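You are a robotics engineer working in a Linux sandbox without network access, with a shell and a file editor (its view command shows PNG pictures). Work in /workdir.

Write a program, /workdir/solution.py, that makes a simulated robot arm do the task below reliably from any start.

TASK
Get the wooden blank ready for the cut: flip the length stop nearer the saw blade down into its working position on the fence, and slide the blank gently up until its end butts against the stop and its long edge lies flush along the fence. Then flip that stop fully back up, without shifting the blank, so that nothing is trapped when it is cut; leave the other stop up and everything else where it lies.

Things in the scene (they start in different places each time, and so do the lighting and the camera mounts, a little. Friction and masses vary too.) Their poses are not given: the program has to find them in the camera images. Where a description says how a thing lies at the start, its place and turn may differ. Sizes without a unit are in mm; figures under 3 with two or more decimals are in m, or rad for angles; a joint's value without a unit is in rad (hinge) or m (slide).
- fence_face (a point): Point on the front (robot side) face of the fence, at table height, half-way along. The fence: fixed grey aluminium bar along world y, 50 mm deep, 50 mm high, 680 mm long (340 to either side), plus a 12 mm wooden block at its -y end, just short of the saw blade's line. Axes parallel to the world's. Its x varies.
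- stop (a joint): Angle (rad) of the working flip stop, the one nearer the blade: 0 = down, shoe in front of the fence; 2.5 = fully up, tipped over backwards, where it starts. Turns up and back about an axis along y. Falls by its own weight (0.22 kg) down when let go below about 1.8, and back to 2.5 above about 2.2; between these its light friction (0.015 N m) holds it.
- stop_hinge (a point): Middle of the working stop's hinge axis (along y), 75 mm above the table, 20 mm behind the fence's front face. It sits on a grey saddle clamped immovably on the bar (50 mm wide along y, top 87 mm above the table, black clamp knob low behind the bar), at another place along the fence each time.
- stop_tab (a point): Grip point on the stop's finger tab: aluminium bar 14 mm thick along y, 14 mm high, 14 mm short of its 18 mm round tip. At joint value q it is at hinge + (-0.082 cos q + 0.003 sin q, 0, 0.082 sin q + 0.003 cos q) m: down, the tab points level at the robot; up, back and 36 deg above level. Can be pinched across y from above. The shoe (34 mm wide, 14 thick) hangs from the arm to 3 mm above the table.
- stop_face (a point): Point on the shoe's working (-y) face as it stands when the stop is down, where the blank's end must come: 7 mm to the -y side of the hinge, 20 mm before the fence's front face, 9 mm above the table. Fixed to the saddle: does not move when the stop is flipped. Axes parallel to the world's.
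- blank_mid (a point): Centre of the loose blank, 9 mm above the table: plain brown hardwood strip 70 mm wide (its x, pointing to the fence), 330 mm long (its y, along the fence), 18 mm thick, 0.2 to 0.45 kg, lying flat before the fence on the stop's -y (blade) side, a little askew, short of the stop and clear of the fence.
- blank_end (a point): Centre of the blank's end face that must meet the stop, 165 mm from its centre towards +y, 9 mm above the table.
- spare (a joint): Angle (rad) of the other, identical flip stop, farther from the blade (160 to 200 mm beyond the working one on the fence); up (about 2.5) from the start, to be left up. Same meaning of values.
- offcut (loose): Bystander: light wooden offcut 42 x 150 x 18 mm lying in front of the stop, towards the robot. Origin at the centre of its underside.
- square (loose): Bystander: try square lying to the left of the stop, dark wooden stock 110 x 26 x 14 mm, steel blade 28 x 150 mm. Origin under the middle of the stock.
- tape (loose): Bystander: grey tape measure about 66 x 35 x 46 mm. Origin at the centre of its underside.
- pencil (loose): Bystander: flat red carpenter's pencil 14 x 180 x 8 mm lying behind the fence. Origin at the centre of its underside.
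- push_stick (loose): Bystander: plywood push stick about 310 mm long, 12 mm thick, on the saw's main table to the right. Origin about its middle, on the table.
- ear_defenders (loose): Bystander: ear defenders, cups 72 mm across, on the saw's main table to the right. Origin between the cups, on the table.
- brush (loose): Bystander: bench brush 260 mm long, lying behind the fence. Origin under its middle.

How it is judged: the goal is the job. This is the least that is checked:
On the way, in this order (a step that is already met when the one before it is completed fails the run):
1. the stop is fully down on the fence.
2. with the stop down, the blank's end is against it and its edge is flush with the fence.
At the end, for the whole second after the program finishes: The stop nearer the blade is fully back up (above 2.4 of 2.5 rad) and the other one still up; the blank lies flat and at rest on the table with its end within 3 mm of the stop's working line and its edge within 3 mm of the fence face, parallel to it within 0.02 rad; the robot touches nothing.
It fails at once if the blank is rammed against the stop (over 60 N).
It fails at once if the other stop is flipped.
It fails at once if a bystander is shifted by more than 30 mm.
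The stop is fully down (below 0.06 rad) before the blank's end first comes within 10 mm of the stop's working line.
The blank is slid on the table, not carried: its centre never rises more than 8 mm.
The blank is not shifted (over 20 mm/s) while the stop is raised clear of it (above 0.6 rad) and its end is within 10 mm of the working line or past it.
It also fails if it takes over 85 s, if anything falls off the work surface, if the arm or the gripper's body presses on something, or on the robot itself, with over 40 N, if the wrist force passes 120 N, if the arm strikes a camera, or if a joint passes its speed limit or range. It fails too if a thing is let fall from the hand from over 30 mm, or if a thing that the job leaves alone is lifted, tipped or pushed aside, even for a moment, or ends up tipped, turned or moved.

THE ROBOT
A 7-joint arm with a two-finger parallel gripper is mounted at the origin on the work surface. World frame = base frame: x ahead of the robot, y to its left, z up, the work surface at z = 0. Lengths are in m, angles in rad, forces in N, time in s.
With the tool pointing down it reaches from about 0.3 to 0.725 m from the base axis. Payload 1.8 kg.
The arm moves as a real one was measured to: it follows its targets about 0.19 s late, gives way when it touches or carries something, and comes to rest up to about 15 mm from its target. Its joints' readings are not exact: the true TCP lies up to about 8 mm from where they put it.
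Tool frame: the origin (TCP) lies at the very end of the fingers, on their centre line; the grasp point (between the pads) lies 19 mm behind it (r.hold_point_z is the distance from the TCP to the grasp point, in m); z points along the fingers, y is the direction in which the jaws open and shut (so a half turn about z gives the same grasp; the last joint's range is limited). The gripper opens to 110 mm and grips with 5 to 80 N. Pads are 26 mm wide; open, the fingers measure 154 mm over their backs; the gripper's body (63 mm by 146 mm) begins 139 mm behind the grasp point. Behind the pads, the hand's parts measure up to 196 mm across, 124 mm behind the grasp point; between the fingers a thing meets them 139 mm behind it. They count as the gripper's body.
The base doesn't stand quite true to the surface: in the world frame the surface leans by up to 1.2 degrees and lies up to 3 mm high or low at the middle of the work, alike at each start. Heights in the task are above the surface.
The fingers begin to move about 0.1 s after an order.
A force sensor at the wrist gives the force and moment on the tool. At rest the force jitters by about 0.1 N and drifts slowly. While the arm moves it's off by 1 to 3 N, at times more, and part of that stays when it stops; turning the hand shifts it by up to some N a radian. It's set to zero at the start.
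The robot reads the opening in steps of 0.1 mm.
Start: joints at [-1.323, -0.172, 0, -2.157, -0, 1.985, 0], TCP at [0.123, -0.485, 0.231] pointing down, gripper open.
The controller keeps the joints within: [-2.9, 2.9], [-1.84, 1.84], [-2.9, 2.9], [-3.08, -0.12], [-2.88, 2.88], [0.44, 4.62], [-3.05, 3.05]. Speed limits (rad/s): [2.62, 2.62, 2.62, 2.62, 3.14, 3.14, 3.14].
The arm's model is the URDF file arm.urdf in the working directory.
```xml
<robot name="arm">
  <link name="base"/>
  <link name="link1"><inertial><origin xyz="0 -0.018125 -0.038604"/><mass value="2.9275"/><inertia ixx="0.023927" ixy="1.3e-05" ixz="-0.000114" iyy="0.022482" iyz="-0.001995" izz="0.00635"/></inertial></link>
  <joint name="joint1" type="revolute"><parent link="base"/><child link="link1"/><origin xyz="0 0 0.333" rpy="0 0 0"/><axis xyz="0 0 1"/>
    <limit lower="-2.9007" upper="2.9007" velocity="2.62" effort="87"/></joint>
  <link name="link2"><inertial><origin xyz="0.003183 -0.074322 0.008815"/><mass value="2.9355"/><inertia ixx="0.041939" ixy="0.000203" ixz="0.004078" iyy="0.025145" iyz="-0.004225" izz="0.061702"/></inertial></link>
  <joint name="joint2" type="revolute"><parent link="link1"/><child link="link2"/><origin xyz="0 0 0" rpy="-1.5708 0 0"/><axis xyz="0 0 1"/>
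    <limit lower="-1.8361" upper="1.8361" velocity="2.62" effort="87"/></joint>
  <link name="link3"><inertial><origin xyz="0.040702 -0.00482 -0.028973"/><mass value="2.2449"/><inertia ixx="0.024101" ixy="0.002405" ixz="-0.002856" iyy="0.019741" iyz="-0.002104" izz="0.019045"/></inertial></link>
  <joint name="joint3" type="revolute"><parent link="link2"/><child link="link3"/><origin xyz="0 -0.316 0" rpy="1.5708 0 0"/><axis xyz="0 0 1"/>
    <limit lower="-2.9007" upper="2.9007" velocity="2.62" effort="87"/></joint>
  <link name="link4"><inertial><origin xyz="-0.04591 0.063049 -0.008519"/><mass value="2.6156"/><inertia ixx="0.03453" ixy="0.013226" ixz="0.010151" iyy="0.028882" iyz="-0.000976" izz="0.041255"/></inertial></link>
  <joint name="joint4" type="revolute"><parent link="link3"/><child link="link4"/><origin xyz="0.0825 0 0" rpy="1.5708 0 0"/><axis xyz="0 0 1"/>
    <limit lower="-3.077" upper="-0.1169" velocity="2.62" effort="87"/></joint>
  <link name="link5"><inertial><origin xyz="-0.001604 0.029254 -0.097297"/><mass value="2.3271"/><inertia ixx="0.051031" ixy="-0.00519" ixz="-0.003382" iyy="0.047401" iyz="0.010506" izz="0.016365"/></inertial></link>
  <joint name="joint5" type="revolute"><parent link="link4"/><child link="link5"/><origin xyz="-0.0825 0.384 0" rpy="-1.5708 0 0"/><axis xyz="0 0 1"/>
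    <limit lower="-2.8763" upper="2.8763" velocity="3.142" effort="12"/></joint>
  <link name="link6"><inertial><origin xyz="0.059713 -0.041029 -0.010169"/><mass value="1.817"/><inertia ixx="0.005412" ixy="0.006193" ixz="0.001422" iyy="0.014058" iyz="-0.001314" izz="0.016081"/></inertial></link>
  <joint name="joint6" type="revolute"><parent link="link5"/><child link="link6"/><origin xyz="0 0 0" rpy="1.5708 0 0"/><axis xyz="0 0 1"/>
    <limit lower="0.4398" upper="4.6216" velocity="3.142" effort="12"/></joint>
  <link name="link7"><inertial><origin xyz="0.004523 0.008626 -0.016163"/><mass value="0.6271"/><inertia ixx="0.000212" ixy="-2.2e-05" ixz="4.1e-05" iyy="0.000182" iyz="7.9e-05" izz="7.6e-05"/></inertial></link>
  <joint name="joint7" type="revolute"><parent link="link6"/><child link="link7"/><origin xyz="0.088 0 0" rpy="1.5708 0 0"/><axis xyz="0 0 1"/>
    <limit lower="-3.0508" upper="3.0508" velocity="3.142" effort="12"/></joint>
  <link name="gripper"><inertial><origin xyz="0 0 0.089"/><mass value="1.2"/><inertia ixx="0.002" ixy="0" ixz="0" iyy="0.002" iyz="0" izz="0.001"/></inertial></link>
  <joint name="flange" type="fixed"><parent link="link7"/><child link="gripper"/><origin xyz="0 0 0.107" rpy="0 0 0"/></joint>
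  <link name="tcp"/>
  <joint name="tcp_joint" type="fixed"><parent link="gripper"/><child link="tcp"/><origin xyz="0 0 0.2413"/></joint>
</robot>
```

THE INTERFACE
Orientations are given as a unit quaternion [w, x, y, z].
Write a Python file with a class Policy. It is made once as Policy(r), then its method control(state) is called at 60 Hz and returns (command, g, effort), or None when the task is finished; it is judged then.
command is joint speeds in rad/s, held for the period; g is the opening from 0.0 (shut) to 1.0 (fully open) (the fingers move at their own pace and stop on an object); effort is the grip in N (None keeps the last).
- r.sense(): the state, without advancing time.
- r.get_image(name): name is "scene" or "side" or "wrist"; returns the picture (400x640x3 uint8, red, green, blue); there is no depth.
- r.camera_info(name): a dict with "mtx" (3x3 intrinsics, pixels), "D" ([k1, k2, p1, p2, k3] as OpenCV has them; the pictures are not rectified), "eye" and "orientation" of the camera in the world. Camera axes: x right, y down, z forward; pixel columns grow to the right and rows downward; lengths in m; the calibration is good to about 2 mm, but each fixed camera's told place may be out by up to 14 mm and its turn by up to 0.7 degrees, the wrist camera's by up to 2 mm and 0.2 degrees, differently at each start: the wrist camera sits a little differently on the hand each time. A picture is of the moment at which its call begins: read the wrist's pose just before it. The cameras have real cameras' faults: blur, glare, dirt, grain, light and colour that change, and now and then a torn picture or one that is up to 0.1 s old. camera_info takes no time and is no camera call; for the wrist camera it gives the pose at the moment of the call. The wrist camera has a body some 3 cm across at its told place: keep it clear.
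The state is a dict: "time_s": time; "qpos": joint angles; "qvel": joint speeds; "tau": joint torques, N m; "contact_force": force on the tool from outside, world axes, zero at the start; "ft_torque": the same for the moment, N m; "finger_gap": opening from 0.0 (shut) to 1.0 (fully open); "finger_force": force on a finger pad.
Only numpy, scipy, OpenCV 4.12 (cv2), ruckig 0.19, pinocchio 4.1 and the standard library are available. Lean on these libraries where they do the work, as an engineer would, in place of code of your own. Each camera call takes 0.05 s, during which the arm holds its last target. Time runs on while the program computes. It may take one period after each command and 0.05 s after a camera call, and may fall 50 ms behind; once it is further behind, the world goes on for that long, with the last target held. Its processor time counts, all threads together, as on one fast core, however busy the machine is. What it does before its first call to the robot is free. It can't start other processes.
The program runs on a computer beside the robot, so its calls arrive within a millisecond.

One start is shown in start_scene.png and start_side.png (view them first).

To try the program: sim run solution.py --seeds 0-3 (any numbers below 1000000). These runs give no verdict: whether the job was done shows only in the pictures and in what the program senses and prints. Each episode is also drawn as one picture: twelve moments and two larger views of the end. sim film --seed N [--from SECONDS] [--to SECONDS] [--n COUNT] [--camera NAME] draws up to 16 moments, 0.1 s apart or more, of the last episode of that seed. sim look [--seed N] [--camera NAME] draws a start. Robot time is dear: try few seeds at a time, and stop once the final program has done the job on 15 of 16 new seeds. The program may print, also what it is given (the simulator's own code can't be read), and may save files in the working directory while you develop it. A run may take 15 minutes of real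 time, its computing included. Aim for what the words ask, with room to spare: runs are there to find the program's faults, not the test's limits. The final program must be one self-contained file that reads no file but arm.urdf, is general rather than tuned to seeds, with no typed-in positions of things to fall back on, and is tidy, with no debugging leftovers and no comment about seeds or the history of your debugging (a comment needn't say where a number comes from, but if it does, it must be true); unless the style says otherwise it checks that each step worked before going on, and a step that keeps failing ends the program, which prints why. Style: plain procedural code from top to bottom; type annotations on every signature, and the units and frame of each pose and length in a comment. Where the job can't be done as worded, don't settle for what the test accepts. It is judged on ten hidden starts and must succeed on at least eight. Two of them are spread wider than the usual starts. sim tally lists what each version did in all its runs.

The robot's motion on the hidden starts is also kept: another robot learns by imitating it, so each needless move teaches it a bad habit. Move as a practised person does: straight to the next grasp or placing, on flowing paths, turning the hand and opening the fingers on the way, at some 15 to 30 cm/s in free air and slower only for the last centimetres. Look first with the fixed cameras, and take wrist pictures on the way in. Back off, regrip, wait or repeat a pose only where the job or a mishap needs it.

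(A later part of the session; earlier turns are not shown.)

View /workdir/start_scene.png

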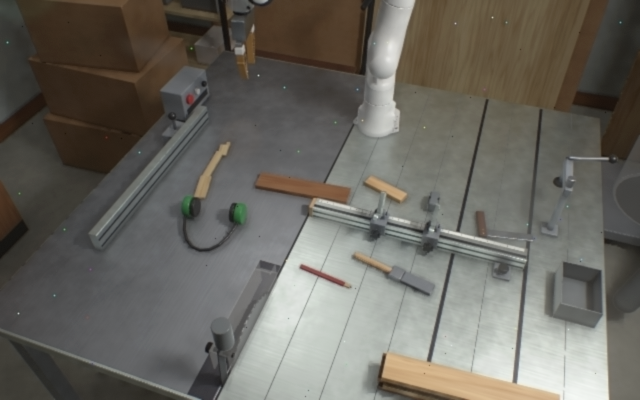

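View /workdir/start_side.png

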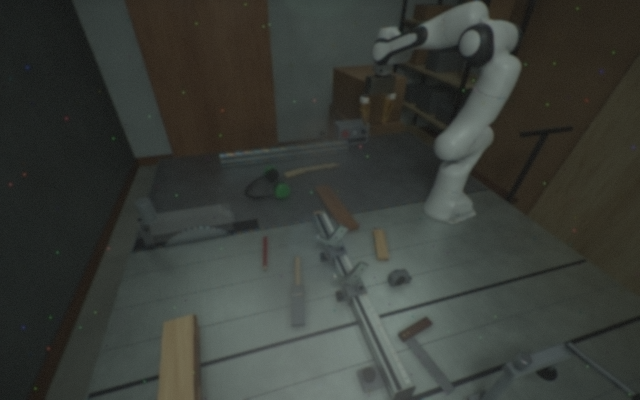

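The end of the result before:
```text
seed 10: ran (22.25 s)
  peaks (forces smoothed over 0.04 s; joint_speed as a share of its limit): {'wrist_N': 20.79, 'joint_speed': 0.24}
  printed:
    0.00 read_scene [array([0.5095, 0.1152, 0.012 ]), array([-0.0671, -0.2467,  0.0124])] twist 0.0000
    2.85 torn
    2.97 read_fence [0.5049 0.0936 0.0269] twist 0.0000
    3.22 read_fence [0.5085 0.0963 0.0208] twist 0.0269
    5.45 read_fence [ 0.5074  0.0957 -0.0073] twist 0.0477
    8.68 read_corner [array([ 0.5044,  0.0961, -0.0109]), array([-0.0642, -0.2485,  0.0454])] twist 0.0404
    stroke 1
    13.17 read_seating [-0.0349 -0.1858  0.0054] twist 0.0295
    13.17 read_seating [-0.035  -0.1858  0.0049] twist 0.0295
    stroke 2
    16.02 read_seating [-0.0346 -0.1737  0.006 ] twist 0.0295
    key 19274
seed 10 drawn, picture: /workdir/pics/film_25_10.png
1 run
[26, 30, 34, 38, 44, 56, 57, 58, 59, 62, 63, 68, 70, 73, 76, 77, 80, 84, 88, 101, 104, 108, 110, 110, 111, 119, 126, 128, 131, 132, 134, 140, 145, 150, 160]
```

```bash
cd /workdir; awk 'length>100' solution.py; sim run solution.py --seeds 100-107
```

```text
seed 100: ran (17.63 s)
  peaks (forces smoothed over 0.04 s; joint_speed as a share of its limit): {'wrist_N': 18.35, 'joint_speed': 0.35}
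seed 101: ran (17.7 s)
  peaks (forces smoothed over 0.04 s; joint_speed as a share of its limit): {'wrist_N': 17.75, 'joint_speed': 0.36}
seed 102: ran (18.38 s)
  peaks (forces smoothed over 0.04 s; joint_speed as a share of its limit): {'wrist_N': 23.1, 'joint_speed': 0.26}
seed 103: ran (18.12 s)
  peaks (forces smoothed over 0.04 s; joint_speed as a share of its limit): {'wrist_N': 20.68, 'joint_speed': 0.3}
seed 104: ran (18.12 s)
  peaks (forces smoothed over 0.04 s; joint_speed as a share of its limit): {'wrist_N': 21.88, 'joint_speed': 0.29}
seed 105: ran (18.0 s)
  peaks (forces smoothed over 0.04 s; joint_speed as a share of its limit): {'wrist_N': 20.66, 'joint_speed': 0.31}
seed 106: ran (18.17 s)
  peaks (forces smoothed over 0.04 s; joint_speed as a share of its limit): {'wrist_N': 18.02, 'joint_speed': 0.32}
seed 107: ran (18.04 s, 0.06 s of it while the program computed)
  peaks (forces smoothed over 0.04 s; joint_speed as a share of its limit): {'wrist_N': 22.26, 'joint_speed': 0.26}
seed 100 drawn, picture: /workdir/pics/film_33_100.png
seed 101 drawn, picture: /workdir/pics/film_33_101.png
seed 102 drawn, picture: /workdir/pics/film_33_102.png
seed 103 drawn, picture: /workdir/pics/film_33_103.png
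seed 104 drawn, picture: /workdir/pics/film_33_104.png
seed 105 drawn, picture: /workdir/pics/film_33_105.png
seed 106 drawn, picture: /workdir/pics/film_33_106.png
seed 107 drawn, picture: /workdir/pics/film_33_107.png
8 run
```

```bash
cd /workdir; cat > dev/ends.py <<'E'
import sys,cv2,numpy as np
rows=[]
for f in sys.argv[1:]:
    a=cv2.imread(f);n=lambda v:np.clip((v/np.percentile(v,98))**.8*255,0,255).astype(np.uint8)
    z=lambda v:cv2.resize(n(v),(360,250),interpolation=cv2.INTER_CUBIC)
    rows.append(np.hstack([z(a[70:195,90:270]),z(a[520:645,990:1170]),cv2.resize(n(a[875:1125,0:600]),(600,250)),z(a[850:1100,720:1080])]))
cv2.imwrite('/tmp/m.png',np.vstack(rows))
E
python3 dev/ends.py pics/film_33_10?.png
```

View /tmp/m.png

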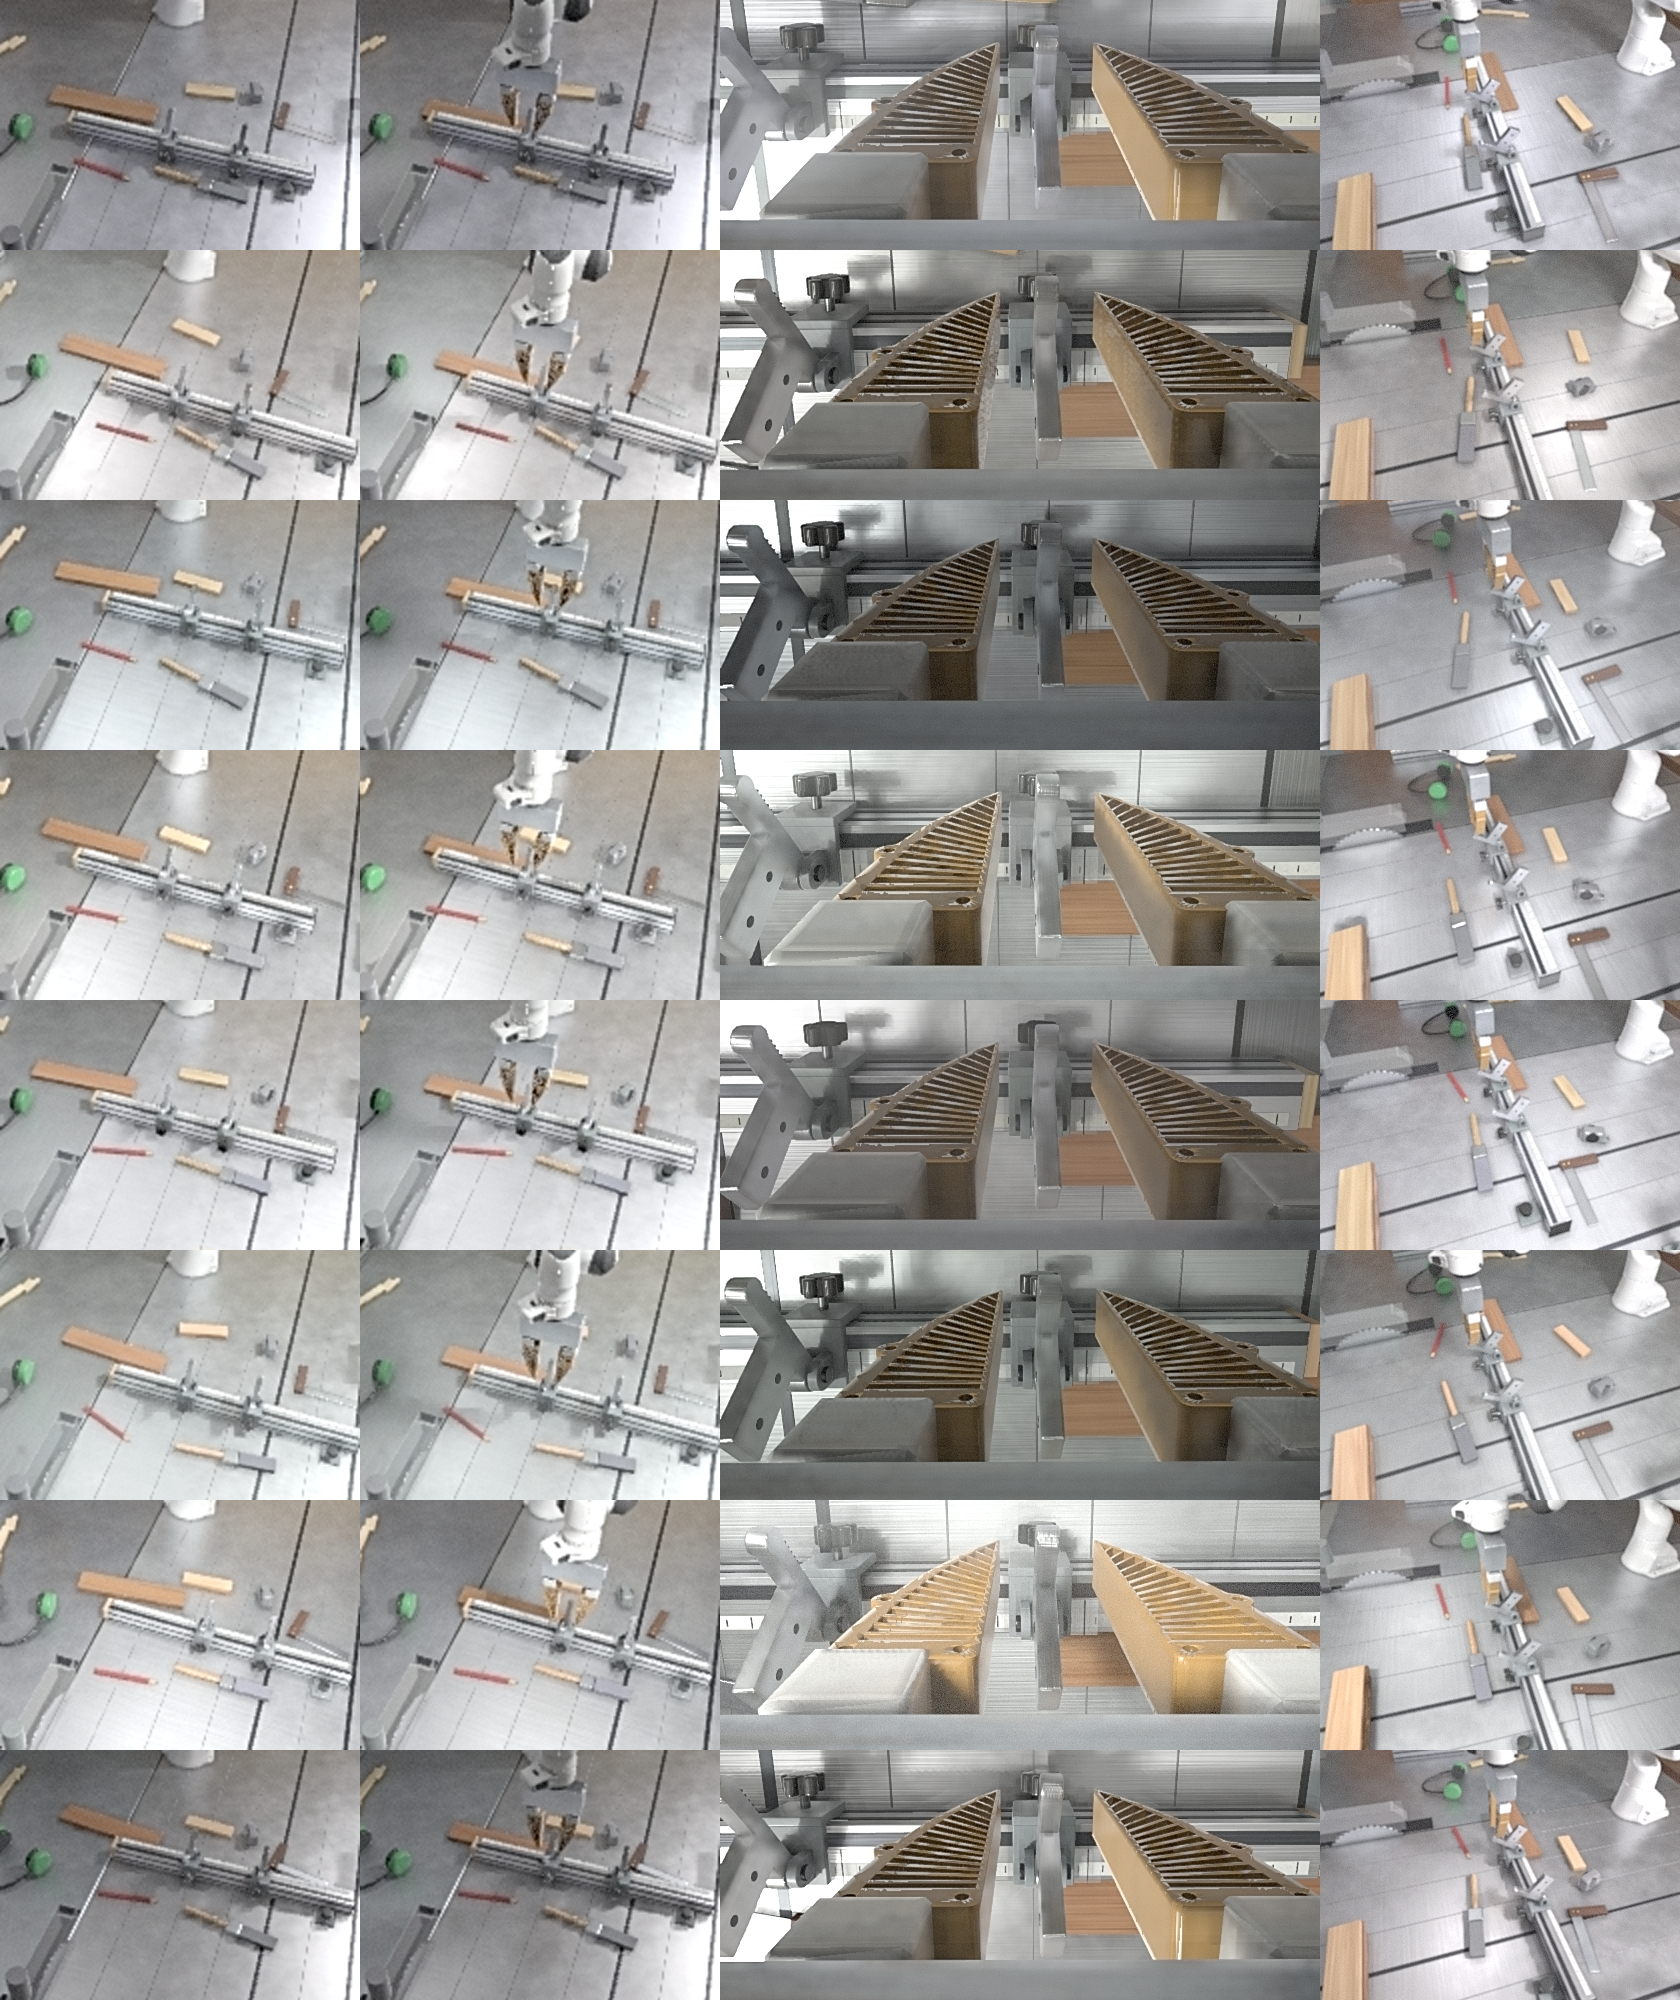

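```bash
cd /workdir; sim run solution.py --seeds 108-115; python3 dev/ends.py $(ls pics/film_*_10[89].png pics/film_*_11[0-5].png)
```

View /tmp/m.png

```text
seed 108: ran (17.73 s)
  peaks (forces smoothed over 0.04 s; joint_speed as a share of its limit): {'wrist_N': 20.85, 'joint_speed': 0.23}
seed 109: ran (17.3 s)
  peaks (forces smoothed over 0.04 s; joint_speed as a share of its limit): {'wrist_N': 22.04, 'joint_speed': 0.31}
seed 110: ran (17.77 s)
  peaks (forces smoothed over 0.04 s; joint_speed as a share of its limit): {'wrist_N': 19.56, 'joint_speed': 0.37}
seed 111: ran (17.93 s)
  peaks (forces smoothed over 0.04 s; joint_speed as a share of its limit): {'wrist_N': 21.73, 'joint_speed': 0.25}
seed 112: ran (18.53 s)
  peaks (forces smoothed over 0.04 s; joint_speed as a share of its limit): {'wrist_N': 23.64, 'joint_speed': 0.25}
seed 113: ran (17.82 s)
  peaks (forces smoothed over 0.04 s; joint_speed as a share of its limit): {'wrist_N': 20.94, 'joint_speed': 0.32}
seed 114: ran (18.15 s)
  peaks (forces smoothed over 0.04 s; joint_speed as a share of its limit): {'wrist_N': 21.21, 'joint_speed': 0.31}
seed 115: ran (17.83 s)
  peaks (forces smoothed over 0.04 s; joint_speed as a share of its limit): {'wrist_N': 23.26, 'joint_speed': 0.25}
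seed 108 drawn, picture: /workdir/pics/film_41_108.png
seed 109 drawn, picture: /workdir/pics/film_41_109.png
seed 110 drawn, picture: /workdir/pics/film_41_110.png
seed 111 drawn, picture: /workdir/pics/film_41_111.png
seed 112 drawn, picture: /workdir/pics/film_41_112.png
seed 113 drawn, picture: /workdir/pics/film_41_113.png
seed 114 drawn, picture: /workdir/pics/film_41_114.png
seed 115 drawn, picture: /workdir/pics/film_41_115.png
8 run
```

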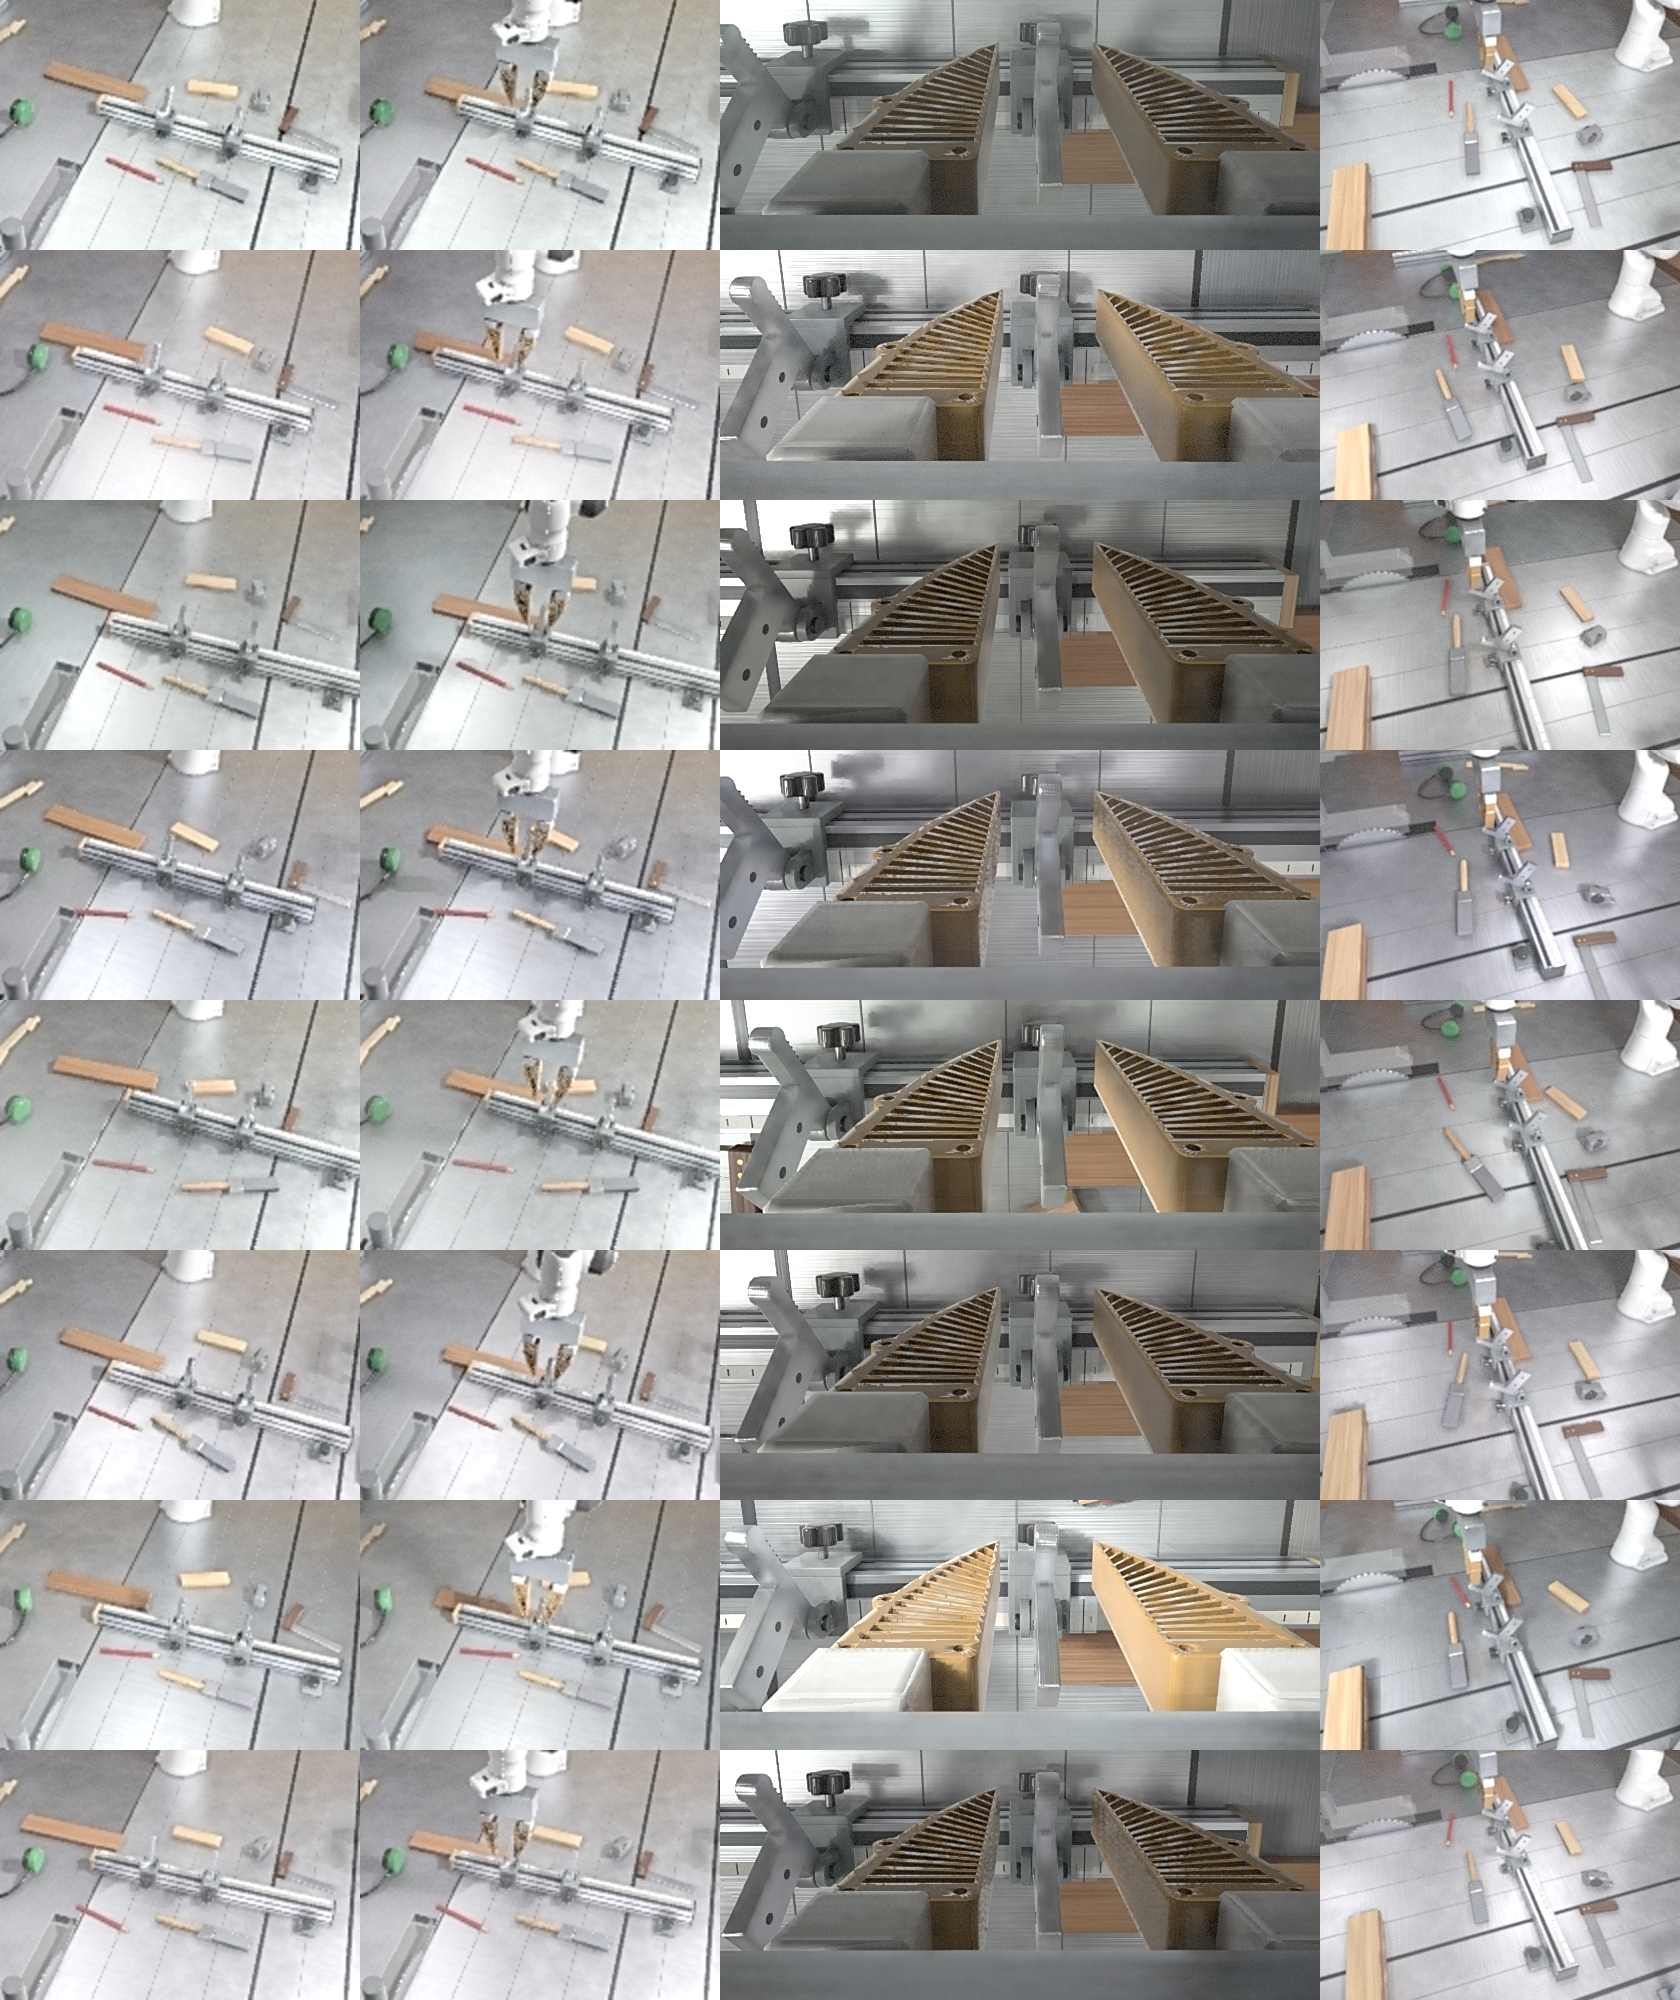

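```bash
cd /workdir; sim film --seed 112 --from 10.5 --to 13.5 --n 9 --camera wrist; sim tally | tail -30; grep -n "print\|seed" solution.py; cp $(ls -t pics/part_*112.png | head -1) /tmp/p.png
```

View /tmp/p.png

```text
picture: /workdir/pics/part_1_112.png
version 1, dev/p0.py: 2 runs, on seeds 0-1; peak wrist force 0 N, highest fall 0 mm, largest shift of a thing to be left alone 0 mm
version 2, dev/p1.py: 4 runs, on seeds 0-3; peak wrist force 2 N, highest fall 0 mm, largest shift of a thing to be left alone 0 mm
version 3, dev/run.py: 1 runs, on seeds 0; peak wrist force 12 N, highest fall 0 mm, largest shift of a thing to be left alone 0 mm
version 4, dev/run.py: 1 runs, on seeds 0; peak wrist force 18 N, highest fall 0 mm, largest shift of a thing to be left alone 0 mm
version 5, dev/run.py: 1 runs, on seeds 0; peak wrist force 13 N, highest fall 0 mm, largest shift of a thing to be left alone 0 mm
version 6, dev/run.py: 1 runs, on seeds 0; peak wrist force 24 N, highest fall 0 mm, largest shift of a thing to be left alone 0 mm
version 7, dev/run.py: 4 runs, on seeds 1-4; peak wrist force 19 N, highest fall 0 mm, largest shift of a thing to be left alone 0 mm
version 8, dev/run.py: 3 runs, on seeds 1,3,5; peak wrist force 27 N, highest fall 0 mm, largest shift of a thing to be left alone 0 mm
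version 9, dev/run.py: 3 runs, on seeds 1,3,5; peak wrist force 26 N, highest fall 0 mm, largest shift of a thing to be left alone 0 mm
version 10, dev/run2.py: 4 runs, on seeds 6-9; peak wrist force 23 N, highest fall 0 mm, largest shift of a thing to be left alone 0 mm
version 11, dev/run3.py: 1 runs, on seeds 10; peak wrist force 21 N, highest fall 0 mm, largest shift of a thing to be left alone 0 mm
version 12, solution.py as it stands: 16 runs, on seeds 100-115; peak wrist force 24 N, highest fall 0 mm, largest shift of a thing to be left alone 0 mm
711:            print(f"Stopped: {failure}.")
```

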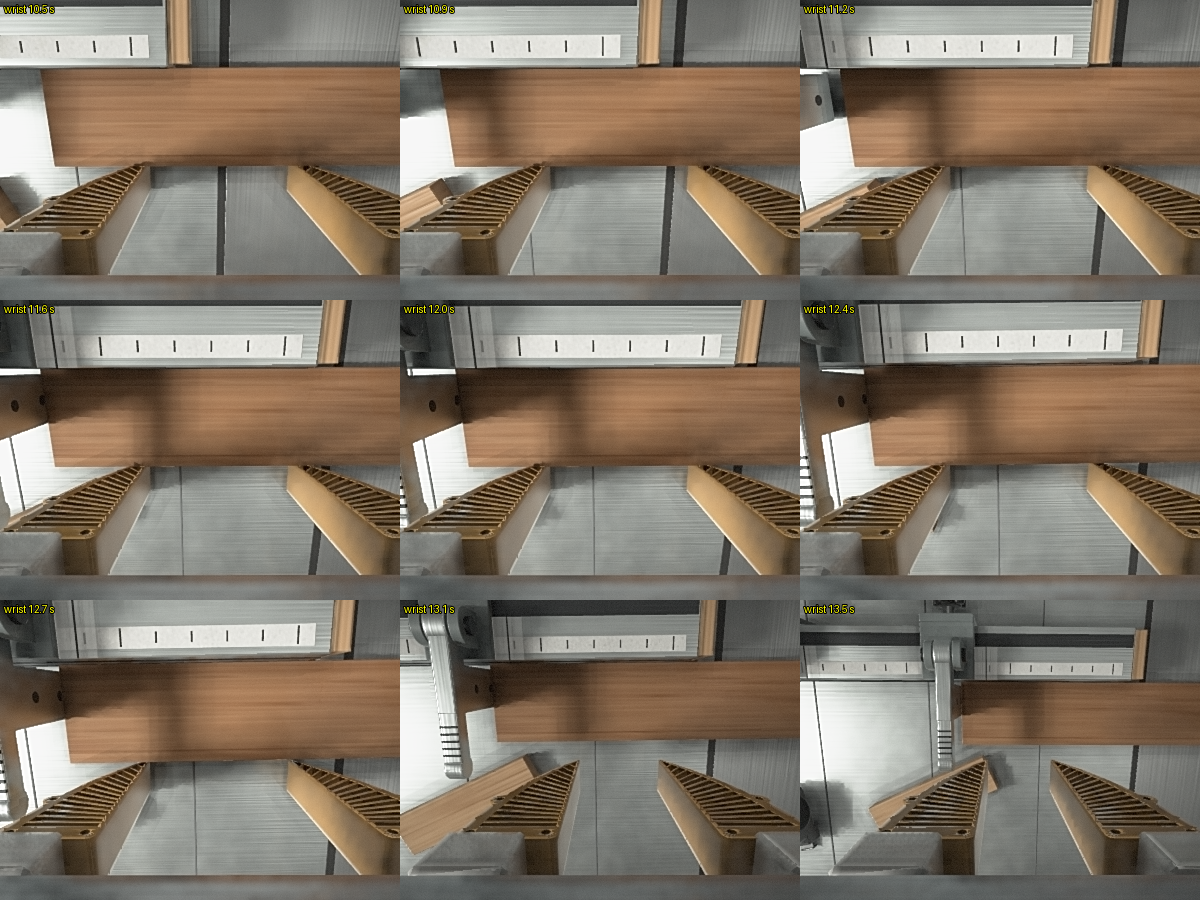

